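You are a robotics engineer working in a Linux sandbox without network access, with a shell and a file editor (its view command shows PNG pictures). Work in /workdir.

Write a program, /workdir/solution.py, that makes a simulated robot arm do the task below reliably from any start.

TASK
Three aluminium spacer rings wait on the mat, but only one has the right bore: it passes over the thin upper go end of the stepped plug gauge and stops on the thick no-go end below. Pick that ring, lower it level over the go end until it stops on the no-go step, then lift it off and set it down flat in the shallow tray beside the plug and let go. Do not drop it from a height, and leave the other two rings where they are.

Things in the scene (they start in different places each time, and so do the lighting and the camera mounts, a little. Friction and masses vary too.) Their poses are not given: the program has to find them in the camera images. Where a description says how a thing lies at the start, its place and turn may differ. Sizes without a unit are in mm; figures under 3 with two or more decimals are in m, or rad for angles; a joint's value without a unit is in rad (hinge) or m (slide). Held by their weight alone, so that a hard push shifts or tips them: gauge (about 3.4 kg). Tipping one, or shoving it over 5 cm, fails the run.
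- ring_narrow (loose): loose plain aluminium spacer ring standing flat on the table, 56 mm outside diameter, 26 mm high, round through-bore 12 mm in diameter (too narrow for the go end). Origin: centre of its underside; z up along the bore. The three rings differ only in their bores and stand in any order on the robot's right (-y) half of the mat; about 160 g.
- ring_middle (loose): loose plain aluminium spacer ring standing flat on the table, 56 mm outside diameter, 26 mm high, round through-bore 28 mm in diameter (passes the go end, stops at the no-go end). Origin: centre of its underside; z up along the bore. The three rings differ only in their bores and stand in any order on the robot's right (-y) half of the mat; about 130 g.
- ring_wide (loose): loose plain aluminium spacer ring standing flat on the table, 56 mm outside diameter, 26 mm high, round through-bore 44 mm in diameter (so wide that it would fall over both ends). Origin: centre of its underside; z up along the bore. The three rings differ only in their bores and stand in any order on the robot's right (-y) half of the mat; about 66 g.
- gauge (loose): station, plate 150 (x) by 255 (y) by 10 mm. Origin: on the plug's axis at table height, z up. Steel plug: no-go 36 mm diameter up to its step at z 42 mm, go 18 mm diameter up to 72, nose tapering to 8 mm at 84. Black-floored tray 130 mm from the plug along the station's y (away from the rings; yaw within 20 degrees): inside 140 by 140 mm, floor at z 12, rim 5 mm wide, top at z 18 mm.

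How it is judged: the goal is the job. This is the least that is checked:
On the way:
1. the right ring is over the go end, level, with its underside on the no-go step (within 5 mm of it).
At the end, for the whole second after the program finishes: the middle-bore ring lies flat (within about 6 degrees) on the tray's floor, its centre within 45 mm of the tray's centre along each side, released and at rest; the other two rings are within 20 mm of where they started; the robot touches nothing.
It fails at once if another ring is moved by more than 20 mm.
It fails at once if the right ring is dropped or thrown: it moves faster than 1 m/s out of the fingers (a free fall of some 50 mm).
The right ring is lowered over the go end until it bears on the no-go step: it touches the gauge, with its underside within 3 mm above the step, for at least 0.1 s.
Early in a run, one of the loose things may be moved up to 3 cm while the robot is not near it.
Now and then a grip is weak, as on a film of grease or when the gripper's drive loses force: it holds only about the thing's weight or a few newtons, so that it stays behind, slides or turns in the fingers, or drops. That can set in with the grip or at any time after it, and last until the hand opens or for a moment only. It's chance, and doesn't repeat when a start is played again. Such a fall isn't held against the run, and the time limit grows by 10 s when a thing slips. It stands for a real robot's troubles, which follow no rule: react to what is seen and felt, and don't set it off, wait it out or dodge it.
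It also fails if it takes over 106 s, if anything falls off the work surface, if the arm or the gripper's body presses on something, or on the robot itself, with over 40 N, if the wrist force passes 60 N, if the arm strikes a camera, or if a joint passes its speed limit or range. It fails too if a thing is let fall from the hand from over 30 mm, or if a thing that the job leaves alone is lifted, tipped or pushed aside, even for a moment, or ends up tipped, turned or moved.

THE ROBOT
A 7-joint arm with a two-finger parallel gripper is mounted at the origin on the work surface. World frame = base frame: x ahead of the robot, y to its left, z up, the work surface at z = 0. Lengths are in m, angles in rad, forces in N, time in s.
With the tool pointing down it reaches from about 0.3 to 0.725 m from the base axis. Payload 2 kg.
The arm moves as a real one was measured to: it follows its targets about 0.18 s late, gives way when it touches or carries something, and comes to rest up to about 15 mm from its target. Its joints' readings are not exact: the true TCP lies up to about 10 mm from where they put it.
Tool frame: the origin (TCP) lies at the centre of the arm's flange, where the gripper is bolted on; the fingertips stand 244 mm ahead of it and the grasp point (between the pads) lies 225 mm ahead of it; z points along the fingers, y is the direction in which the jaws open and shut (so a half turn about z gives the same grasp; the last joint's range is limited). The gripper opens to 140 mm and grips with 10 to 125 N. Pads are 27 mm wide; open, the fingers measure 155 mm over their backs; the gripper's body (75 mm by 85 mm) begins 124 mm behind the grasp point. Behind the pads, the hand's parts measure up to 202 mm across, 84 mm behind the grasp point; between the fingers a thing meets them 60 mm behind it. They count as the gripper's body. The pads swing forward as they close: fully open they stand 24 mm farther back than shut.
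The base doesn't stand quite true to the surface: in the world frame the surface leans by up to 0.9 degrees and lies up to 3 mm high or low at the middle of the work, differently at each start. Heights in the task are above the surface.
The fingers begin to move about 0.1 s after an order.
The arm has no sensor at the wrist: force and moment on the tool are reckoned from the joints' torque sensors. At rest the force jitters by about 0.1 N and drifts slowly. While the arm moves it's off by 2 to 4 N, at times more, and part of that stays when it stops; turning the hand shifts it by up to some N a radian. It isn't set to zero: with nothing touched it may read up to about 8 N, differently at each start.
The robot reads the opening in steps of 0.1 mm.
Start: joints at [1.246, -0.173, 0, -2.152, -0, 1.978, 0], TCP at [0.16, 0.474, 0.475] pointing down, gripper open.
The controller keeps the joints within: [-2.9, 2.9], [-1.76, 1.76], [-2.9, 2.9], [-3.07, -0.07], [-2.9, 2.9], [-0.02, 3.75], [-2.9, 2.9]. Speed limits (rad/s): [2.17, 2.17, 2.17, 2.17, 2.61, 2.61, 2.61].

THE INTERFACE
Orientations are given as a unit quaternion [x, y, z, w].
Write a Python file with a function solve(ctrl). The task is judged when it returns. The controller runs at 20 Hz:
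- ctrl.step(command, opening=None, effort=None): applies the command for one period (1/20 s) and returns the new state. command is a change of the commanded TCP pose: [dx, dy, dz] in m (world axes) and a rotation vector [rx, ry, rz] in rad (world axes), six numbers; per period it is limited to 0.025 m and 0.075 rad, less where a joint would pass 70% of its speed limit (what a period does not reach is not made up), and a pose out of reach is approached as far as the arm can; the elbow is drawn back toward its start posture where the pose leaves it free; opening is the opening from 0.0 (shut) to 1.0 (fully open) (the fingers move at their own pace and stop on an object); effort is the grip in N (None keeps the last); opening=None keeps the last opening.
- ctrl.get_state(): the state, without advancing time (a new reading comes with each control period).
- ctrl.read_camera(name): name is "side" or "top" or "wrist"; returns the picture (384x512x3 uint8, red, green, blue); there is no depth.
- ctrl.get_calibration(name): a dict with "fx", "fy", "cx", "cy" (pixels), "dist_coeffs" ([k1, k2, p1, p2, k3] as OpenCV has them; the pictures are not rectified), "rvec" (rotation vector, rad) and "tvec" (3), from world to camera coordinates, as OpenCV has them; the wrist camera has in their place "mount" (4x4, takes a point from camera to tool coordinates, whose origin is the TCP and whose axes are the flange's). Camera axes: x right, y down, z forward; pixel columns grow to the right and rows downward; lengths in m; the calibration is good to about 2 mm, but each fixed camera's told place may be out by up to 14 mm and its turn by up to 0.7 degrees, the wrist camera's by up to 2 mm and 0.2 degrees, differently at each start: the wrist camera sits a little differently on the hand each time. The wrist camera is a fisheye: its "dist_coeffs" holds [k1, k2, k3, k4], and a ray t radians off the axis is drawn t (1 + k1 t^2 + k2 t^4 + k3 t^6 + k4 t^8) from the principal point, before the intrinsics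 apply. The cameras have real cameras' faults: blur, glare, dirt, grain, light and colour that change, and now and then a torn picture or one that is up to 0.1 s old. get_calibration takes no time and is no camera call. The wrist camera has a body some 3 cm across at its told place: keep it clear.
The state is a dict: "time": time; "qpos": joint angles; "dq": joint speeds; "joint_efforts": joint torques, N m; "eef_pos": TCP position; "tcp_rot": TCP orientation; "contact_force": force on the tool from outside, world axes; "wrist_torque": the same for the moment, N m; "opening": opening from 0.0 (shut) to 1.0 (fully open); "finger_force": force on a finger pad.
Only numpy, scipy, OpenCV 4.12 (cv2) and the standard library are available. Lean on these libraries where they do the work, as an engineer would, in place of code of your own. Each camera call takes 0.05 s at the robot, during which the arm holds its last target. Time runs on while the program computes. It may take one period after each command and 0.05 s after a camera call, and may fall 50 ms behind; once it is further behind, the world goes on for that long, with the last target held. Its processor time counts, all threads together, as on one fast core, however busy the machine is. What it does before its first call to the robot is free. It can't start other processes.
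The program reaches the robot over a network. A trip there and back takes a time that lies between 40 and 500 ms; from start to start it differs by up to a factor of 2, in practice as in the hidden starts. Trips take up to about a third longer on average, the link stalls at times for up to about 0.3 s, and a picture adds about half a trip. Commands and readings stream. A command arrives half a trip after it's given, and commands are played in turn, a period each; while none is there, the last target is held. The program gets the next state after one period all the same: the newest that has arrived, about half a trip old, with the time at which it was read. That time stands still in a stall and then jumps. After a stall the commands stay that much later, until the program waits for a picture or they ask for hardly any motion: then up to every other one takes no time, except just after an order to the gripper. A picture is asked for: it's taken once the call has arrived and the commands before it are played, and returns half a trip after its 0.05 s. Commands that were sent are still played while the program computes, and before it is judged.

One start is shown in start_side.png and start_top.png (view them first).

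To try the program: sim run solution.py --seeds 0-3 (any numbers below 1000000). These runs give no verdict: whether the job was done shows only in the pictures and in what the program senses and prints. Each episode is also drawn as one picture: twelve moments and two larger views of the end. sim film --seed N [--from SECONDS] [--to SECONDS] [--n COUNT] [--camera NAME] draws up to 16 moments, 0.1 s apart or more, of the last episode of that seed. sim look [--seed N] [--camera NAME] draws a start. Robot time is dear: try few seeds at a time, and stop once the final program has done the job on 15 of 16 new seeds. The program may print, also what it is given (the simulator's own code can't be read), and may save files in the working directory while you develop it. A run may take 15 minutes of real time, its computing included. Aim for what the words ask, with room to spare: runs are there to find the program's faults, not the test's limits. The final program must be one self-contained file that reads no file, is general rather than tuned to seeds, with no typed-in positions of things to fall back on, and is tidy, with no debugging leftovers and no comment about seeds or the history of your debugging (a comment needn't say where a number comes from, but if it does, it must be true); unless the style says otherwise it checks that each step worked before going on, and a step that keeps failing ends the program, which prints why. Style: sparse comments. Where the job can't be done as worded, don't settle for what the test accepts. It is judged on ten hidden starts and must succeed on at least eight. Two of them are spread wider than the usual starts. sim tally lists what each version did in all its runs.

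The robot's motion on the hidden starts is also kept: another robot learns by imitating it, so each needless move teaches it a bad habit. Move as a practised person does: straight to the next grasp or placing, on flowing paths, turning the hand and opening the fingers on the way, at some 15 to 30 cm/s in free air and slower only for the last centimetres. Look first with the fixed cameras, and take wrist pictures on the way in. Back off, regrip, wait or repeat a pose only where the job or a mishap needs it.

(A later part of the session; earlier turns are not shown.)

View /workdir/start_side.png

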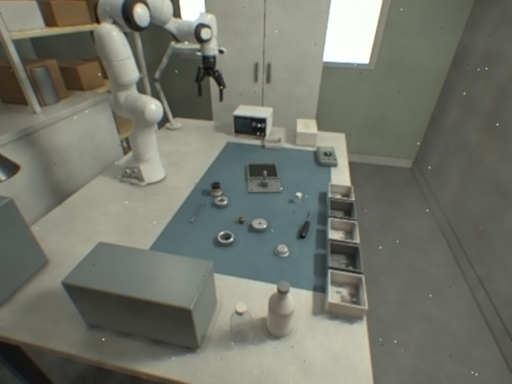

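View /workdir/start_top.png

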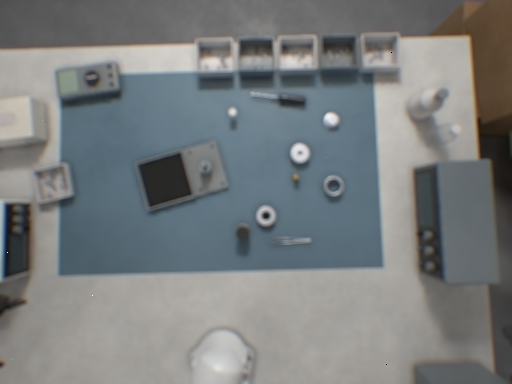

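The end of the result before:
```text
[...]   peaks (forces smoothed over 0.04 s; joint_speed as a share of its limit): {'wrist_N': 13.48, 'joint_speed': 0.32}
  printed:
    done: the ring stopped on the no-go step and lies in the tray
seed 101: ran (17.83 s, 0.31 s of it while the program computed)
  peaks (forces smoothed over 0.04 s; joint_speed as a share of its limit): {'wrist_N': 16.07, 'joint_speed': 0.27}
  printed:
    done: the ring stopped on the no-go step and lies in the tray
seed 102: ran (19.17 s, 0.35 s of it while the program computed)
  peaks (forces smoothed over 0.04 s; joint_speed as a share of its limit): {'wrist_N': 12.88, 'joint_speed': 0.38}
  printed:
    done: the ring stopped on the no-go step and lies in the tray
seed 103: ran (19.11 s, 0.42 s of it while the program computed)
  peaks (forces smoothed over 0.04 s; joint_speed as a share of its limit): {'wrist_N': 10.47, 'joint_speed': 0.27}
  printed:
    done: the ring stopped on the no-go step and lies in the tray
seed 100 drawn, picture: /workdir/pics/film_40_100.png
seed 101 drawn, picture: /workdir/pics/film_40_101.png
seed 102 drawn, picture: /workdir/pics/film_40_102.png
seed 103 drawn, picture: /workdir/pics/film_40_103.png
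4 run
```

```bash
cd /workdir && ls -la && md5sum solution.py && ls pics | tail -20 && sim tally
```

```bash
cd /workdir && cat solution.py | sed -n 1,420p
```

```bash
cd /workdir && cat solution.py | sed -n 421,820p
```

View /workdir/pics/film_40_100.png

```text
total 404
drwxr-xr-x  5 agent agent   4096 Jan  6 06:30 .
drwxr-xr-x 23 root  root    4096 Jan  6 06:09 ..
drwxr-xr-x  2 agent agent   4096 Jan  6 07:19 data
drwxr-xr-x  2 agent agent   4096 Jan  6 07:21 dev
drwxr-xr-x  2 agent agent   4096 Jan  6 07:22 pics
-rw-r--r--  1 agent agent  38185 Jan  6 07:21 solution.py
-rw-r--r--  1 agent agent 194978 Jan  1  1970 start_side.png
-rw-r--r--  1 agent agent 154384 Jan  1  1970 start_top.png
b1d3a32a829bf7508f5fb886c55d6b8a  solution.py
film_25_7.png
film_26_8.png
film_27_5.png
film_28_6.png
film_29_3.png
film_30_2.png
film_31_0.png
film_32_9.png
film_33_10.png
film_34_11.png
film_35_12.png
film_36_13.png
film_40_100.png
film_40_101.png
film_40_102.png
film_40_103.png
look_1.png
look_2.png
look_3.png
part_0_3.png
versions 1-14: 25 runs
version 15, dev/run_8.py: 1 runs, on seeds 8; peak wrist force 18 N, highest fall 0 mm, largest shift of a thing to be left alone 0 mm
version 16, dev/run_5.py: 1 runs, on seeds 5; peak wrist force 11 N, highest fall 90 mm, largest shift of a thing to be left alone 32 mm
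version 17, dev/run_6.py: 1 runs, on seeds 6; peak wrist force 10 N, highest fall 101 mm, largest shift of a thing to be left alone 0 mm
version 18, dev/run_3.py: 1 runs, on seeds 3; peak wrist force 10 N, highest fall 35 mm, largest shift of a thing to be left alone 155 mm
version 19, dev/run_2.py: 1 runs, on seeds 2; peak wrist force 10 N, highest fall 0 mm, largest shift of a thing to be left alone 0 mm
version 20, dev/run_0.py: 1 runs, on seeds 0; peak wrist force 18 N, highest fall 50 mm, largest shift of a thing to be left alone 0 mm
version 21, dev/run_9.py: 1 runs, on seeds 9; peak wrist force 14 N, highest fall 0 mm, largest shift of a thing to be left alone 0 mm
version 22, dev/run_10.py: 1 runs, on seeds 10; peak wrist force 21 N, highest fall 2 mm, largest shift of a thing to be left alone 0 mm
version 23, dev/run_11.py: 1 runs, on seeds 11; peak wrist force 13 N, highest fall 19 mm, largest shift of a thing to be left alone 0 mm
version 24, dev/run_12.py: 1 runs, on seeds 12; peak wrist force 7 N, highest fall 42 mm, largest shift of a thing to be left alone 0 mm
version 25, dev/run_13.py: 1 runs, on seeds 13; peak wrist force 8 N, highest fall 22 mm, largest shift of a thing to be left alone 0 mm
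version 26, solution.py as it stands: 4 runs, on seeds 100-103; peak wrist force 16 N, highest fall 0 mm, largest shift of a thing to be left alone 0 mm
```

```text
"""Try the middle-bore ring on the stepped plug gauge, then set it down in the tray."""
from collections import deque, namedtuple

import cv2
import numpy as np
from scipy.optimize import least_squares
from scipy.spatial.transform import Rotation

cv2.setNumThreads(1)

# Parts
RING_R, RING_H, BORE_R, WRONG_BORE_R = 0.028, 0.026, 0.014, (0.006, 0.022)
PLATE_Z, FLOOR_Z, RIM_Z, STEP_Z, NOSE_Z = 0.010, 0.012, 0.018, 0.042, 0.084
PLATE_HALF, PLATE_Y0, PLATE_Y1, NO_GO_R = 0.075, -0.050, 0.205, 0.018
TRAY_Y, TRAY_HALF = 0.130, 0.070

# Regions that the fixed cameras search, as centre and half size
RING_SIDE = (0.55, -0.20), (0.30, 0.36)
GAUGE_SIDE = (0.54, 0.28), (0.36, 0.40)
WHOLE_MAT = (0.55, 0.0), (0.30, 0.55)

# Hand
STROKE, TIP = 0.140, 0.241
GAP_OPEN, GAP_HELD, GAP_SHUT = 0.075, 0.054, 0.040
GRIP_FORCE, GRIP_DEPTH = 30.0, 0.020
FLIP = Rotation.from_euler("x", np.pi)
UP = np.array([0.0, 0.0, 1.0])

# Motion; heights are those of the fingertips above the surface
DT, TIME_LIMIT = 0.05, 106.0
FAST, MEDIUM, SLOW, TOUCH = 0.27, 0.15, 0.07, 0.045
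TURN_RATES, BRAKING = (1.0, 0.3, 0.3), 0.22
REACH, YAW_RANGE = (0.28, 0.76), (-1.9, 1.6)
CLEAR, RING_HOVER, PLUG_HOVER, ARC_TOP, HIGH_ARC_TOP = 0.080, 0.100, 0.120, 0.142, 0.185
PRESS, PUSH_LIMIT = 0.010, 8.0

# Arm model; links are (a, d, sin alpha)
LINKS = ((0, 0.333, 0), (0, 0, -1), (0, 0.316, 1), (0.0825, 0, 1), (-0.0825, 0.384, -1), (0, 0, 1), (0.088, 0.107, 1))
TOOL_STIFFNESS = np.diag([410.0, 410, 410, 14, 14, 14])
JOINT_STIFFNESS = np.diag([40.0, 30, 50, 25, 35, 25, 10])
JOINT_FRICTION = np.array([0.62, 1.16, 0.2, 1.26, 1.05, 0.4, 0.43])
FRICTION_BIAS = np.array([0.1, -0.5, 0.0, -0.23, 0.0, 0.0, -0.11])
ELBOW_RETURN, SLIDE_IN, STEER_GAIN, STICTION = 0.045, 0.004, 0.7, 0.006
SKEW = 0.035  # sideways travel of the hand per unit of height that the joint readings do not show

Frame = namedtuple("Frame", "pos rot")
# Edge points with normals that leave the part's face; signed if that face is always the brighter side in red
Outline = namedtuple("Outline", "points normals signed")


class Mishap(Exception):
    """A step went wrong, and the job can go on from a new grasp."""


class Failure(Exception):
    """The job cannot be finished."""


def to_world(frame, points):
    return frame.pos + frame.rot.apply(points)


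def to_local(frame, points):
    return frame.rot.inv().apply(points - frame.pos)


def turn(yaw, lean=(0.0, 0.0)):
    return Rotation.from_rotvec([*lean, 0.0]) * Rotation.from_rotvec([0.0, 0.0, yaw])


def yaw_of(rot):
    return rot.as_euler("ZYX")[0]


def lean_of(rot):
    """Level rotation vector that takes the vertical to rot's z axis."""
    axis = rot.apply(UP)
    return np.array([-axis[1], axis[0]]) / np.sinc(np.arccos(min(axis[2], 1.0)) / np.pi)


def slant(rot):
    return np.linalg.norm(lean_of(rot))


def distance(a, b):
    """Distance in plan."""
    return np.linalg.norm(a[:2] - b[:2])


def skew(pos):
    return SKEW * (pos[2] - RING_HOVER) * np.cross(UP, pos) / np.hypot(*pos[:2])


def hand_frame(state):
    """Frame between the fingertips, with z back toward the flange."""
    rot = Rotation.from_quat(state["tcp_rot"]) * FLIP
    tip = state["eef_pos"] - TIP * rot.apply(UP)
    return Frame(tip + skew(tip), rot)


# ---------------------------------------------------------------- vision

class View:
    """A picture and the pose of the camera that took it."""

    def __init__(self, image, calib, state):
        self.image = image
        self.smooth = cv2.GaussianBlur(np.float32(image), (0, 0), 0.7)
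        self.K = np.array([[calib["fx"], 0, calib["cx"]], [0, calib["fy"], calib["cy"]], [0, 0, 1]])
        self.dist = np.asarray(calib["dist_coeffs"], float)
        self.hand = hand_frame(state)
        self.free = np.ones(image.shape[:2], np.uint8)
        if "mount" in calib:
            mount, tool = np.asarray(calib["mount"]), Rotation.from_quat(state["tcp_rot"])
            self.lens = cv2.fisheye
            self.R = (tool.as_matrix() @ mount[:3, :3]).T
            self.eye = to_world(self.hand, TIP * UP) + tool.apply(mount[:3, 3])
            self.hide_hand(state["opening"] * STROKE / 2)
        else:
            self.lens = cv2
            self.R = Rotation.from_rotvec(calib["rvec"]).as_matrix()
            self.eye = -self.R.T @ np.asarray(calib["tvec"])

    def project(self, points):
        local = ((points - self.eye) @ self.R.T).reshape(-1, 1, 3)
        return self.lens.projectPoints(local, np.zeros(3), np.zeros(3), self.K, self.dist)[0].reshape(-1, 2)

    def hide(self, points):
        cv2.fillConvexPoly(self.free, cv2.convexHull(np.round(self.project(points)).astype(np.int32)), 0)

    def hide_hand(self, half_gap):
        """Mask pads, links and body, each given by two sections (half depth, inner y, outer y, z)."""
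        g = half_gap
        parts = (((0.015, g - 0.001, g + 0.009, -0.002), (0.015, g - 0.001, g + 0.011, 0.066)),
                 ((0.014, g - 0.002, g + 0.032, 0.060), (0.015, g - 0.002, g + 0.034, 0.075)),
                 ((0.015, g - 0.006, g + 0.034, 0.075), (0.015, 0.006, 0.075, 0.150)),
                 ((0.000, 0.000, 0.090, 0.138), (0.040, 0.000, 0.090, 0.200)))
        for side in (-1, 1):
            for part in parts:
                self.hide(to_world(self.hand, [(x, side * y, z) for depth, y0, y1, z in part
                                               for x in (-depth, depth) for y in (y0, y1)]))

    def plan(self, centre, half, res):
        """Resample onto the level plane through centre: rows run along x, columns along y."""
        n = np.round(np.broadcast_to(half, 2) / res).astype(int)
        corner = centre[:2] - n * res
        focal = (self.eye[2] - centre[2]) / res
        row, col = (self.eye[:2] - corner) / res
        maps = self.lens.initUndistortRectifyMap(
            self.K, self.dist, np.array([[0, 1, 0], [1, 0, 0], [0, 0, -1]]) @ self.R.T,
            np.array([[focal, 0, col], [0, focal, row], [0, 0, 1]]), (2 * n[1] + 1, 2 * n[0] + 1), cv2.CV_32FC1)
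        picture = cv2.remap(self.image, *maps, cv2.INTER_LINEAR, borderMode=cv2.BORDER_REPLICATE)
        return picture.astype(np.float32), cv2.remap(self.free, *maps, cv2.INTER_NEAREST), corner


def grid(n, res):
    return np.moveaxis(np.mgrid[-n:n + 1, -n:n + 1], 0, -1) * res


def peak(scores):
    index = np.unravel_index(scores.argmax(), scores.shape)
    return scores[index], np.array(index)


def circle(radius, count, sense=1, z=0.0):
    angle = np.linspace(0, 2 * np.pi, count, endpoint=False)
    out = np.c_[np.cos(angle), np.sin(angle), np.zeros(count)]
    return radius * out + z * UP, sense * out


def border(corners, z, sense=1):
    """Points along a counter-clockwise polyline, with their outward normals."""
    points, normals = [], []
    for a, b in zip(np.array(corners), np.array(corners[1:])):
        length = np.linalg.norm(b - a)
        for u in np.arange(0.008, length - 0.005, 0.006) / length:
            points.append([*(a + u * (b - a)), z])
            normals.append([(b - a)[1] / length, (a - b)[0] / length, 0])
    return np.array(points), sense * np.array(normals)


def gauge_outline():
    w, h, rim_y = PLATE_HALF, TRAY_HALF, TRAY_Y - PLATE_HALF
    tray = [(-h, TRAY_Y - h), (h, TRAY_Y - h), (h, TRAY_Y + h), (-h, TRAY_Y + h), (-h, TRAY_Y - h)]
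    return outline(border(tray, RIM_Z, -1),
                   border([(-w, rim_y), (-w, PLATE_Y0), (w, PLATE_Y0), (w, rim_y)], PLATE_Z),
                   border([(w, rim_y), (w, PLATE_Y1), (-w, PLATE_Y1), (-w, rim_y)], RIM_Z), signed=True)


def outline(*edges, signed):
    return Outline(*(np.vstack(column) for column in zip(*edges)), signed)


# A ring's frame is on its top face
RING_OUTLINE = outline(circle(RING_R, 48), circle(BORE_R, 32, -1), signed=False)
RING_HULL = np.vstack([circle(RING_R + 0.003, 24, z=z)[0] for z in (0.0, -RING_H)])
GAUGE_OUTLINE = gauge_outline()


def spot_ring(view, centre, half):
    """Coarse pose of the middle-bore ring in a fixed camera's picture, or None."""
    res, n = 0.002, 19
    plan, _, corner = view.plan(np.array([*centre, RING_H]), half, res)
    red = cv2.GaussianBlur(plan[..., 0], (0, 0), 1.0)
    r = np.linalg.norm(grid(n, res), axis=2)
    scores = []
    for bore in (BORE_R, *WRONG_BORE_R):
        face = np.clip(np.minimum(RING_R - r, r - bore) / res + 0.4, 0, 1).astype(np.float32)
        scores.append(cv2.matchTemplate(red, cv2.GaussianBlur(face, (0, 0), 2.0), cv2.TM_CCOEFF_NORMED))
    rivals = cv2.dilate(np.maximum(scores[1], scores[2]), np.ones((7, 7), np.uint8))
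    score, index = peak(scores[0] * (scores[0] > rivals))
    return Frame(np.r_[corner + (index + n) * res, RING_H], turn(0)) if score > 0.65 else None


def spot_gauge(view, centre, half):
    """Coarse pose of the gauge from its black tray in a fixed camera's picture, or None."""
    res, n = 0.004, 24
    plan, _, corner = view.plan(np.array([*centre, FLOOR_Z]), half, res)
    grey, yaws, scores = plan.mean(2), np.radians(np.arange(-36, 37, 3)), []
    for yaw in yaws:
        rim = abs(grid(n, res) @ turn(yaw).as_matrix()[:2, :2]).max(2) > TRAY_HALF - 0.001
        scores.append(cv2.matchTemplate(grey, cv2.GaussianBlur(rim.astype(np.float32), (0, 0), 1.0),
                                        cv2.TM_CCOEFF_NORMED))
    score, index = peak(np.array(scores))
    rot = turn(yaws[index[0]])
    return Frame(np.r_[corner + (index[1:] + n) * res, 0] - rot.apply([0, TRAY_Y, 0]), rot) if score > 0.7 else None


def slopes(picture):
    """Gradient of each colour as a complex number: along the rows plus i times along the columns."""
    rows, cols = np.gradient(cv2.GaussianBlur(picture, (0, 0), 0.8), axis=(0, 1))
    return rows + 1j * cols


def match_outline(view, shape, centre, half, res, yaws=(0.0,), count=1):
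    """Level poses near centre at which the outline best agrees with the picture's gradients."""
    n = int(np.linalg.norm(shape.points, axis=1).max() / res) + 2
    plan, free, corner = view.plan(centre + shape.points[:, 2].mean() * UP, half + n * res, res)
    field = -slopes(plan[..., 0]) if shape.signed else np.sum(slopes(plan) ** 2, 2)
    field *= free / (abs(field) + (2 if shape.signed else 8) * np.median(abs(field)) + 0.5)
    field = np.float32(np.dstack([field.real, field.imag]))
    scores = []
    for yaw in yaws:
        normals = (turn(yaw).apply(shape.normals) @ [1, 1j, 0]) ** (1 if shape.signed else 2)
        cells = np.round(turn(yaw).apply(shape.points)[:, :2] / res).astype(int) + n
        stencil = np.zeros((2 * n + 1, 2 * n + 1, 2), np.float32)
        np.add.at(stencil, tuple(cells.T), np.c_[normals.real, normals.imag])
        scores.append(cv2.matchTemplate(field, stencil, cv2.TM_CCORR))
    scores = np.array(scores)
    for _ in range(count):
        _, (k, row, col) = peak(scores)
        yield Frame(np.r_[corner + np.add((row, col), n) * res, centre[2]], turn(yaws[k]))
        scores[:, max(row - 1, 0):row + 2, max(col - 1, 0):col + 2] = -np.inf


def fit_outline(view, shape, guess, slack, reaches):
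    """Refine a pose on the picture's edges. Returns it, with the points in sight and those that fit.

    slack is the expected error along and about the guess's axes; reaches are search widths in pixels.
    """
    points = shape.points
    slack, x = np.r_[slack, 0.4], np.zeros(7)  # the last unknown is the bloom of bright faces, in pixels

    def frame(x):
        return Frame(to_world(guess, x[:3]), guess.rot * Rotation.from_rotvec(x[3:6]))

    def pixels(x, local):
        return view.project(to_world(frame(x), local))

    def colours(where):
        return cv2.remap(view.smooth, np.float32(where), None, cv2.INTER_CUBIC)

    def misses(x):
        return np.sum((pixels(x, points) - found) * out, 1) + x[6]

    def cost(x):
        m = misses(x)[good] / max(0.4, reach / 5)
        return np.r_[np.sign(m) * np.sqrt(np.log1p(m * m)), x / slack]

    for reach in reaches:
        at = pixels(x, points)
        along = pixels(x, points + 1e-3 * np.cross(UP, shape.normals)) - at
        along /= np.linalg.norm(along, axis=1, keepdims=True)
        out = along[:, ::-1] * [-1, 1]
        steps = np.arange(-reach - 0.5, reach + 0.6, 0.25)
        probes = at[:, None] + steps[:, None] * out[:, None]
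        left, middle, right = (colours(probes + k * along[:, None]) for k in (-1, 0, 1))
        profile = (left + middle + right) / 3
        fall = profile[:, :-4] - profile[:, 4:]
        fall = fall[..., 0] if shape.signed else np.linalg.norm(fall, axis=2)
        best = fall.argmax(1)
        found = at + steps[best + 2, None] * out
        sideways = abs(left - right)[np.arange(len(best)), best + 2].mean(1)
        seen = cv2.remap(view.free, np.float32(probes), None, cv2.INTER_NEAREST).all(1)
        good = seen & (fall.max(1) > np.maximum(1.5, 1.3 * sideways)) & (best > 0) & (best < fall.shape[1] - 1)
        x = least_squares(cost, x, x_scale=slack, max_nfev=8, ftol=1e-3).x
    return frame(x), seen, good & (abs(misses(x)) < 0.7)


def fit_ring(view, guess, slack, reaches):
    """The shares of fitting points on the outer circle and on the bore, and the ring's pose."""
    ring, seen, fits = fit_outline(view, RING_OUTLINE, guess, slack, reaches)
    outer = np.linalg.norm(RING_OUTLINE.points, axis=1) > (RING_R + BORE_R) / 2
    return [fits[part].sum() / max(seen[part].sum(), part.sum() / 2) for part in (outer, ~outer)], ring


def plain_share(view, ring):
    """Share of the spokes across the ring's face that cross no edge; it is low on a wider bore."""
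    spokes = [view.project(to_world(ring, circle(r, 32)[0])) for r in np.linspace(BORE_R + 0.004, RING_R - 0.004, 4)]
    grey = cv2.remap(view.smooth, np.float32(spokes), None, cv2.INTER_LINEAR).mean(2)
    return np.mean(np.ptp(grey, axis=0) < 0.2 * grey.mean(0) + 4)


def best_fit(fits, enough, least):
    """From (share, pose) pairs, the first pose that is good enough, else the best above least, else None."""
    best = None
    for share, pose in fits:
        if share > enough:
            return pose
        if share > least:
            least, best = share, pose
    return best


def find_ring(view, places):
    """Pose of the middle-bore ring in a wrist picture, or None; places are (centre, half width) to search."""
    def fits():
        for lean, reaches in ((0.01, (2.5, 1.5)), (0.25, (4, 2.5, 1.5))):
            for centre, half in places:
                for guess in match_outline(view, RING_OUTLINE, centre, half, 0.002, count=2 + int(half / 0.1)):
                    shares, ring = fit_ring(view, guess, [0.01, 0.01, 0.01, lean, lean, 0.001], reaches)
                    yield min(*shares, plain_share(view, ring) + 0.1), ring
    return best_fit(fits(), 0.85, 0.73)


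def find_held_ring(view, held):
    """Pose of the ring between the fingers, where it can only have slid or swung, or None."""
    def fits():
        expected = Frame(to_world(view.hand, held.pos), view.hand.rot * held.rot)
        yield fit_ring(view, expected, [0.003, 0.002, 0.003, 0.005, 0.01, 0.001], (2, 1.5))
        guesses = [Frame(guess.pos, view.hand.rot) for depth in (0.018, 0.008, 0.030)
                   for guess in match_outline(view, RING_OUTLINE, to_world(view.hand, depth * UP), 0.018, 0.0015)]
        for swing in (0.01, 0.3):
            for guess in guesses:
                yield fit_ring(view, guess, [0.005, 0.002, 0.008, 0.005, swing, 0.001], (3, 2, 1.5))
    return best_fit(((np.mean(shares), ring) for shares, ring in fits()), 0.68, 0.58)


def find_gauge(view, near, z_slack=0.008, rises=(0.0, 0.008, -0.008, 0.016)):
    """Pose of the gauge in a wrist picture, or None; rises are the heights above near to start from."""
    def fits():
        yaws = yaw_of(near.rot) + np.radians([-8, -4, 0, 4, 8])
        for rise in rises:
            for guess in match_outline(view, GAUGE_OUTLINE, near.pos + rise * UP, 0.08, 0.003, yaws):
                gauge, seen, fitting = fit_outline(view, GAUGE_OUTLINE, guess,
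                                                   [0.01, 0.01, z_slack, 0.012, 0.012, 0.05], (5, 2.5, 1.5))
                yield fitting.sum() / max(seen.sum(), 70), gauge
    return best_fit(fits(), 0.93, 0.85)


def misplacement(overview, view, ring):
    """Shift that takes what a fixed camera saw round the ring to where the wrist camera sees it, or None."""
    res, n, reach = 0.004, 50, 12

    def blobs(source, half):
        plan, free, _ = source.plan(ring.pos, half * res, res)
        red = np.log(plan[..., 0] + 8)
        fine, broad = (cv2.GaussianBlur(red * free, (0, 0), sigma) / (cv2.GaussianBlur(np.float32(free), (0, 0), sigma)
                                                                      + 1e-6) for sigma in (1.0, 4.0))
        return np.float32(np.clip(fine - broad, 0, 0.15) * free)

    near = blobs(view, n) * (np.linalg.norm(grid(n, res), axis=2) > RING_R + 0.015)  # the ring may have been moved
    score, index = peak(cv2.matchTemplate(blobs(overview, n + reach), near, cv2.TM_CCOEFF_NORMED))
    return np.r_[(reach - index) * res, 0] if score > 0.2 else None


def clutter(view, ring, on_plate, res):
    """Plan round the ring of what stands out from the mat, and of where the camera could tell."""
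    n = len(on_plate) // 2
    plan, free, _ = view.plan(ring.pos - 0.004 * UP, n * res, res)
    beyond = np.linalg.norm(grid(n, res), axis=2) - RING_R
    judged = (free > 0) & ~on_plate & (beyond > 0.007)
    plan = cv2.GaussianBlur(plan, (0, 0), 1.2)
    mat = np.where(judged[..., None], plan, np.median(plan[judged], axis=0) if judged.any() else 0)
    ratio = np.log((plan + 8) / (cv2.medianBlur(np.uint8(mat), 51) + 8.0))
    things = ratio[..., 2] < -0.9
    for sign, least in ((ratio[..., 0] - ratio[..., 2], 0.07), (ratio[..., 0], 0.10)):  # shadows stay dark and blue
        things |= sign > least + 3 * np.median(abs(sign))
    count, labels = cv2.connectedComponents(np.uint8(things & judged))
    areas = np.bincount(labels[beyond > 0.013], minlength=count)
    return (labels > 0) & (areas[labels] > 25), judged


def obstacles(views, ring, gauge, n, res):
    """Plan of what stands in the fingers' way round the ring; later views fill in what earlier ones hide."""
    spots = ring.pos + np.pad(grid(n, res), ((0, 0), (0, 0), (0, 1)))
    x, y, z = np.moveaxis(to_local(gauge, spots.reshape(-1, 3)).reshape(spots.shape), -1, 0)
    on_plate = (abs(x) < PLATE_HALF + 0.003) & (y > PLATE_Y0 - 0.003) & (y < PLATE_Y1 + 0.003)
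    on_rim = abs(np.maximum(abs(x), abs(y - TRAY_Y)) - TRAY_HALF - 0.0025) < 0.004
    height = np.select([np.hypot(x, y) < NO_GO_R, on_rim], [STEP_Z, RIM_Z], PLATE_Z)
    blocked, open_question = on_plate & (height > z - GRIP_DEPTH - 0.002), z < STEP_Z + RING_H - 0.01
    for view in views:
        things, judged = clutter(view, ring, on_plate, res)
        blocked |= things & open_question
        open_question &= ~judged
    return blocked


def grasp_yaw(views, ring, gauge, preferred):
    """The yaw near the preferred one that leaves the fingers room."""
    n, res = 60, 0.002
    room = cv2.distanceTransform(np.uint8(~obstacles(views, ring, gauge, n, res)), cv2.DIST_L2, 5) * res

    def footprint(ys):
        return np.array([(x, side * y) for x in (-0.014, 0, 0.014) for y in ys for side in (-1, 1)])

    def cost(yaw):
        rot = turn(yaw).as_matrix()[:2, :2]
        pads, links = footprint((0.033, 0.040, 0.046)) @ rot.T, footprint((0.058, 0.068, 0.080)) @ rot.T
        pad_room, link_room = (room[tuple(np.round(p / res).astype(int).T + n)].min() for p in (pads, links))
```

```text
        plug_room = np.linalg.norm(ring.pos[:2] + links - gauge.pos[:2], axis=1).min()
        return ((max(0.018 - pad_room, 0) / 0.006) ** 2 + max(0.008 - link_room, 0) / 0.012
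                + (max(0.030 - plug_room, 0) / 0.008) ** 2 + abs(yaw - preferred))

    yaws = preferred + np.radians(np.arange(-180, 181, 5))
    return min(yaws[(yaws > YAW_RANGE[0]) & (yaws < YAW_RANGE[1])], key=cost)


# ---------------------------------------------------------------- motion

def jacobian(q):
    T, axes, origins = np.eye(4), [], []
    for (a, d, sa), angle in zip(LINKS, q):
        ca, c, s = 1 - abs(sa), np.cos(angle), np.sin(angle)
        T = T @ [[c, -s, 0, a], [s * ca, c * ca, -sa, -sa * d], [s * sa, c * sa, ca, ca * d], [0, 0, 0, 1]]
        axes.append(T[:3, 2])
        origins.append(T[:3, 3])
    return np.vstack([np.cross(axes, T[:3, 3] - origins).T, np.transpose(axes)])


def flange_of(pose):
    rot = turn(pose[3], pose[4:])
    return Frame(pose[:3] - skew(pose[:3]) + TIP * rot.apply(UP), rot)


def twist(a, b):
    return np.r_[b.pos - a.pos, (b.rot * a.rot.inv()).as_rotvec()]


def raised(pose, height):
    return pose + np.r_[0, 0, height, 0, 0, 0]


def at_height(pose, z):
    return raised(pose, z - pose[2])


def arc(start, end, top, speed):
    """Waypoints on a Bezier curve that bends up toward top at whichever ends lie below it."""
    a, b = (at_height(p, top) if p[2] < top else (2 * p + q) / 3 for p, q in ((start, end), (end, start)))
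    return [((1 - u) ** 3 * start + 3 * u * (1 - u) * ((1 - u) * a + u * b) + u ** 3 * end, speed)
            for u in np.linspace(0, 1, 17)[1:]]


class Arm:
    """Streams smooth paths. A pose is (x, y, z, yaw, lean about x, lean about y) of the fingertips."""

    def __init__(self, ctrl):
        self.ctrl = ctrl
        self.calib = {name: ctrl.get_calibration(name) for name in ("top", "side", "wrist")}
        self.state = ctrl.get_state()
        self.pose = np.r_[self.hand.pos, yaw_of(self.hand.rot), 0, 0]
        self.sent = flange_of(self.pose)
        self.trim, self.sliding = np.zeros(3), np.zeros(7)
        self.trail = deque([self.pose[:3]], maxlen=30)
        self.states = deque([self.state], maxlen=20)
        self.gap_order, self.force_zero = STROKE, self.state["contact_force"][2]

    @property
    def hand(self):
        return hand_frame(self.state)

    @property
    def gap(self):
        return self.state["opening"] * STROKE

    @property
    def resting(self):
        older = [s for s in self.states if s["time"] < self.state["time"] - 0.12]
        return bool(older) and abs(self.hand.pos[2] - hand_frame(older[-1]).pos[2]) < 0.0008

    @property
    def push(self):
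        """Upward force on the hand beyond the last reading in free air, held over two readings."""
        return min(self.states[-1]["contact_force"][2], self.states[-2]["contact_force"][2]) - self.force_zero

    def friction_lead(self, motion):
        """How far the target must lead for the joints to overcome their friction."""
        q = self.state["qpos"]
        J = jacobian(q)
        inverse = np.linalg.pinv(J)
        dq = inverse @ motion - ELBOW_RETURN * q[2] * (np.eye(7) - inverse @ J)[2]
        self.sliding = np.clip(self.sliding + np.clip(dq / SLIDE_IN, -0.5, 0.5), -1, 1)
        stiffness = J.T @ TOOL_STIFFNESS @ J + JOINT_STIFFNESS
        return J @ np.linalg.solve(stiffness, JOINT_FRICTION * self.sliding + FRICTION_BIAS)

    def step(self, pose, steer=False):
        """Send one period's command; steer trims away the sideways error on vertical stretches."""
        self.trail.append(pose[:3])
        if steer:
            hand = self.hand.pos
            nearest = min(self.trail, key=lambda point: np.linalg.norm(point - hand))
            if distance(nearest, pose) < 0.001:
                self.trim[:2] -= STEER_GAIN * DT * np.clip(hand[:2] - pose[:2], -0.005, 0.005)
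        flange = flange_of(pose)
        lead = self.friction_lead(twist(flange_of(self.pose), flange))
        target = Frame(flange.pos + self.trim + lead[:3], Rotation.from_rotvec(lead[3:]) * flange.rot)
        command = twist(self.sent, target)
        for part, limit in ((command[:3], 0.022), (command[3:], 0.07)):
            part *= limit / max(np.linalg.norm(part), limit)
        self.sent = Frame(self.sent.pos + command[:3], Rotation.from_rotvec(command[3:]) * self.sent.rot)
        self.pose = pose
        self.state = self.ctrl.step(command, opening=self.gap_order / STROKE, effort=GRIP_FORCE)
        self.states.append(self.state)

    def move(self, waypoints, until=None, steer=False):
        """Flow through (pose, speed) waypoints. Brakes and returns False as soon as until() holds."""
        poses = np.array([self.pose] + [pose for pose, _ in waypoints])
        legs = np.diff(poses, axis=0)
        lengths = np.linalg.norm(legs[:, :3], axis=1)
        to_go = np.cumsum(lengths[::-1])[::-1] - lengths / 2
        speeds = np.minimum([speed for _, speed in waypoints], np.sqrt(2 * BRAKING * to_go + 0.06 ** 2))
        spans = np.maximum(lengths / speeds, np.linalg.norm(legs[:, 3:] / TURN_RATES, axis=1))
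        knots = np.r_[0, np.cumsum(spans + 1e-6)]
        window = np.hanning(11)[1:-1]
        times = np.arange(2 - len(window), np.ceil(knots[-1] / DT) + len(window)) * DT
        path = np.transpose([np.convolve(np.interp(times, knots, column), window / window.sum(), "valid")
                             for column in poses.T])
        for pose in path:
            stride = pose - self.pose
            self.step(pose, steer)
            if until and until():
                for share in (0.7, 0.4, 0.15):
                    self.step(self.pose + share * stride)
                return False
        return True

    def wait(self, until, seconds):
        for _ in range(round(seconds / DT)):
            if until():
                return True
            self.step(self.pose)
        return until()

    def look(self, name):
        image = self.ctrl.read_camera(name)
        self.state = self.ctrl.get_state()
        return View(image, self.calib[name], self.state)

    def look_from_rest(self):
        """Wrist picture in free air; the plan goes on from where the hand really is."""
        for _ in range(3):
            self.step(self.pose)
        view = self.look("wrist")
        error = self.hand.pos - self.pose[:3]
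        # Small radial and vertical errors pass once the arm descends; sideways ones mostly stay
        sideways = np.cross(UP, self.pose[:3]) / np.hypot(*self.pose[:2])
        error -= np.clip(error - 0.6 * (error @ sideways) * sideways, -STICTION, STICTION)
        self.trim -= error
        self.pose = self.pose + np.r_[error, 0, 0, 0]
        self.force_zero = self.state["contact_force"][2]
        self.trail.clear()
        return view


# ---------------------------------------------------------------- the job

class Job:
    def __init__(self, ctrl):
        self.arm = Arm(ctrl)
        self.home = self.arm.pose
        self.ring = self.gauge = self.held = self.view = self.overview = None
        self.gauged = False

    @property
    def level(self):
        """Height of the surface for clearances, erring on the high side."""
        return max(self.gauge.pos[2], 0.0)

    def run(self):
        self.survey()
        self.come_to_ring()
        for _ in range(8):
            try:
                self.pick()
                if not self.gauged:
                    self.try_on_gauge()
                self.set_down()
            except Mishap as mishap:
                print(f"{mishap}; taking it anew")
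            self.approach(self.arm.pose[3])
            self.gauged = self.gauged or self.on_step(self.ring)
            if self.gauged and self.in_tray(self.ring):
                return
            if self.arm.state["time"] > TIME_LIMIT - 10:
                break
        raise Failure("the ring has not reached the " + ("tray" if self.gauged else "step") + " in repeated tries")

    def survey(self):
        """Find ring and gauge with the fixed cameras."""
        for name in ("top", "top", "side", "top", "side"):
            view = self.arm.look(name)
            self.overview = self.overview or view
            self.ring = self.ring or spot_ring(view, *RING_SIDE)
            self.gauge = self.gauge or spot_gauge(view, *GAUGE_SIDE)
            if self.ring and self.gauge:
                return
        raise Failure("the fixed cameras do not show the " + ("gauge" if self.ring else "middle-bore ring"))

    def come_to_ring(self):
        """Make the first approach and bring the overview into line with what the wrist camera sees."""
        ring, gauge = self.ring, self.gauge
        self.overview.hide(to_world(ring, circle(RING_R + 0.007, 24)[0]))
        self.approach(grasp_yaw([self.overview], ring, gauge, 0.0))
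        shift = misplacement(self.overview, self.view, self.ring)
        if shift is None:
            shift = (self.ring.pos - ring.pos) * [1, 1, 0]
        self.overview.eye += shift
        if self.gauge is gauge:
            self.gauge = Frame(gauge.pos + shift, gauge.rot)

    def approach(self, yaw):
        """Come to hover over the ring with open fingers and measure it with the wrist camera."""
        arm = self.arm
        arm.gap_order = GAP_OPEN
        spot, extra = self.ring.pos[:2], 0.0
        for attempt in range(6):
            spot = spot * np.clip(np.linalg.norm(spot), *REACH) / np.linalg.norm(spot)
            height = extra + (PLUG_HOVER if distance(spot, self.gauge.pos) < 0.1 else RING_HOVER)
            hover = np.r_[spot, self.level + height, yaw, 0, 0]
            arm.move(self.climb(hover, min(height + 0.6 * distance(spot, arm.pose), HIGH_ARC_TOP)))
            self.view = arm.look_from_rest()
            self.gauge = find_gauge(self.view, self.gauge, 0.002, (0.0,)) or self.gauge
            ring = find_ring(self.view, [(self.ring.pos, 0.06), (self.seat(STEP_Z) + RING_H * UP, 0.02),
                                         (np.r_[spot, self.level + RING_H + 0.005], 0.22)])
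            if ring:
                self.ring = ring
                if distance(ring.pos, spot) < 0.06 and not extra:
                    return
                spot, extra = ring.pos[:2], 0.0
            else:
                spot, extra = self.search(attempt)
        raise Failure("the wrist camera does not show the ring lying flat within reach")

    def search(self, attempt):
        """Where to look next for a lost ring, and from how much higher."""
        if attempt == 2:
            self.arm.move(self.climb(self.home, HIGH_ARC_TOP))
        ring = spot_ring(self.arm.look("top"), *WHOLE_MAT)
        if ring:
            self.ring = ring
            return ring.pos[:2], 0.0
        aside = turn(self.arm.pose[3] + 2.1 * attempt).apply([0.08, 0, 0])
        return (self.ring.pos + aside)[:2], 0.04

    def climb(self, goal, top, clear=CLEAR):
        """Waypoints that rise clear of the things on the mat and then arc over to the goal."""
        start = at_height(self.arm.pose, max(self.arm.pose[2], self.level + clear))
        return [(start, MEDIUM)] + arc(start, goal, self.level + top, FAST)

    def pick(self):
        """Descend round the ring, along its axis if it leans on something, and grip it."""
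        arm, ring = self.arm, self.ring
        lean = lean_of(ring.rot) * (slant(ring.rot) > 0.1)
        axis = turn(0, lean).apply(UP)
        depth = GRIP_DEPTH - min(0.02 * np.linalg.norm(lean), 0.006)
        yaw = grasp_yaw([self.view, self.overview], ring, self.gauge, arm.pose[3])
        grasp = np.r_[ring.pos - depth * axis, yaw, lean]
        near = grasp + np.r_[0.028 * axis, 0, 0, 0]
        shift = distance(near, arm.pose) + 0.08 * np.linalg.norm(near[3:] - arm.pose[3:])
        lined_up = at_height(near, arm.pose[2] - (0.020 if shift < 0.03 else 0.005))
        if not arm.move([(lined_up, MEDIUM), (near, MEDIUM), (grasp, SLOW)], lambda: arm.push > PUSH_LIMIT, steer=True):
            raise Mishap("the fingers met something on the way down to the ring")
        for _ in range(2):
            arm.step(arm.pose, steer=True)
        arm.gap_order = GAP_SHUT
        if not arm.wait(lambda: arm.state["finger_force"] > GRIP_FORCE / 2 and abs(arm.gap - GAP_HELD) < 0.004, 1.3):
            self.let_go(arm.pose)
            raise Mishap("the fingers did not close firmly on the ring")
        self.held = Frame(to_local(arm.hand, ring.pos) * [1, 0, 1], turn(0))

    def let_go(self, pose):
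        """Open the fingers while easing to pose."""
        self.arm.gap_order = GAP_OPEN
        self.arm.move([(pose, SLOW)])
        if not self.arm.wait(lambda: self.arm.gap > GAP_OPEN - 0.010, 2.0):
            raise Failure("the fingers do not open")

    def release(self):
        self.ring = Frame(to_world(self.arm.hand, self.held.pos), turn(0))
        self.let_go(at_height(self.arm.pose, self.arm.hand.pos[2] - 0.001))

    def slipped(self):
        return self.arm.gap < GAP_HELD - 0.006

    def check_grip(self):
        if self.slipped():
            holding = [s for s in self.arm.states if s["opening"] * STROKE > GAP_HELD - 0.003] or [self.arm.state]
            self.ring = Frame(np.r_[hand_frame(holding[-1]).pos[:2], self.level + RING_H], turn(0))
            raise Mishap("the ring slipped out of the fingers")

    def seat(self, z, y=0.0):
        return to_world(self.gauge, [0, y, z])

    def holding_pose(self, seat, yaw):
        """Hand pose that puts the middle of the held ring's underside on seat."""
        return np.r_[seat - turn(yaw).apply(to_world(self.held, -RING_H * UP)), yaw, 0, 0]

    def measure_hold(self, view):
        """Update the ring's place in the fingers and the gauge's pose; returns them, or None where not seen."""
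        ring = find_held_ring(view, self.held)
        if ring:
            self.held = Frame(to_local(view.hand, ring.pos), view.hand.rot.inv() * ring.rot)
        view.hide(to_world(view.hand, to_world(self.held, RING_HULL)))
        gauge = find_gauge(view, self.gauge)
        self.gauge = gauge or self.gauge
        return ring, gauge

    def sight_plug(self):
        """Measure ring and gauge from the hover. An unseen ring is taken to sit as it was gripped."""
        for attempt in range(4):
            self.check_grip()
            view = self.arm.look_from_rest()
            self.check_grip()
            ring, gauge = self.measure_hold(view)
            if gauge and (ring or attempt):
                return
            if attempt:
                self.arm.move([(self.arm.pose + [0, 0, 0.01, -0.3, 0, 0], MEDIUM)], self.slipped)
        raise Failure("the wrist camera does not show the gauge")

    def lower(self, waypoints, goal):
        """Press the ring lightly down on goal; returns how far above it the hand stalled, or None if it did not."""
        arm = self.arm

        def stopped():
            return self.slipped() or (arm.push > PUSH_LIMIT and distance(arm.pose, goal) < 0.01)

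        arm.move(waypoints + [(raised(goal, -PRESS), TOUCH)], stopped, steer=True)
        arm.wait(lambda: self.slipped() or arm.resting, 1.5)
        self.check_grip()
        return arm.hand.pos[2] - goal[2] if arm.hand.pos[2] - arm.pose[2] > PRESS / 2 else None

    def try_on_gauge(self):
        """Lower the ring over the go end. If that cannot be done with this grip, it stays ungauged."""
        arm = self.arm
        yaw = min(arm.pose[3], yaw_of(self.gauge.rot) + 0.4)  # keeps the tray in the wrist camera's sight
        hover = at_height(self.holding_pose(self.seat(STEP_Z), yaw), self.level + PLUG_HOVER)
        path = self.climb(hover, ARC_TOP)
        for _ in range(2):
            arm.move(path, self.slipped)
            self.sight_plug()
            if slant(self.held.rot) > 0.17:
                print("the ring has swung in the fingers; taking it anew from the tray")
                return
            goal = self.holding_pose(self.seat(STEP_Z), arm.pose[3])
            lined_up = at_height(goal, max(arm.pose[2] - 0.012, goal[2] + NOSE_Z - STEP_Z + 0.012))
            above = self.lower([(lined_up, SLOW), (raised(goal, 0.008), SLOW)], goal)
            self.gauged = above is not None and -0.005 < above < 0.0035
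            if not self.gauged:
                self.inspect_seating(above is not None)
            if self.gauged:
                return
            print("the ring did not come to rest on the step")
            path = [(at_height(arm.pose, hover[2]), MEDIUM)]

    def inspect_seating(self, stalled):
        """Look at a ring that did not stop where expected. If it has shifted, leave it on the plug to regrip."""
        view = self.arm.look("wrist")
        self.check_grip()
        ring, gauge = self.measure_hold(view)
        if not (ring and gauge):
            return
        self.gauged = self.on_step(ring)
        slid_up = self.gauged and self.held.pos[2] > RING_H + 0.002
        askew = not self.gauged and stalled and self.lies_at(ring, self.seat(STEP_Z), 0.008, 0.015, 0.4)
        if slid_up or askew:
            self.release()
            raise Mishap("the ring has shifted in the fingers")

    def set_down(self):
        arm = self.arm
        seat = self.seat(FLOOR_Z, TRAY_Y)
        radius = np.hypot(*seat[:2])
        seat[:2] *= 1 - np.clip(radius - (REACH[1] - 0.02), 0, 0.022) / radius
        goal = self.holding_pose(seat, arm.pose[3])
        if distance(arm.pose, self.gauge.pos) < 0.05:
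            path = self.climb(raised(goal, 0.060), ARC_TOP, NOSE_Z + 0.025)
        else:
            path = self.climb(raised(goal, 0.060), HIGH_ARC_TOP)
        path += [(raised(goal, 0.025), MEDIUM), (raised(goal, 0.008), SLOW)]
        for _ in range(3):
            if self.lower(path, goal) is not None:
                self.release()
                return
            path, goal = [], at_height(arm.pose, min(arm.pose[2] + PRESS / 2, goal[2]))
        raise Failure("the ring does not come to bear on the tray's floor")

    def lies_at(self, ring, seat, half, height, tilt=0.1):
        x, y, z = self.gauge.rot.inv().apply(ring.pos - seat) - RING_H * UP
        return max(abs(x), abs(y)) < half and abs(z) < height and slant(ring.rot) < tilt

    def on_step(self, ring):
        return self.lies_at(ring, self.seat(STEP_Z), 0.008, 0.004)

    def in_tray(self, ring):
        return self.lies_at(ring, self.seat(FLOOR_Z, TRAY_Y), 0.038, 0.008)


def solve(ctrl):
```

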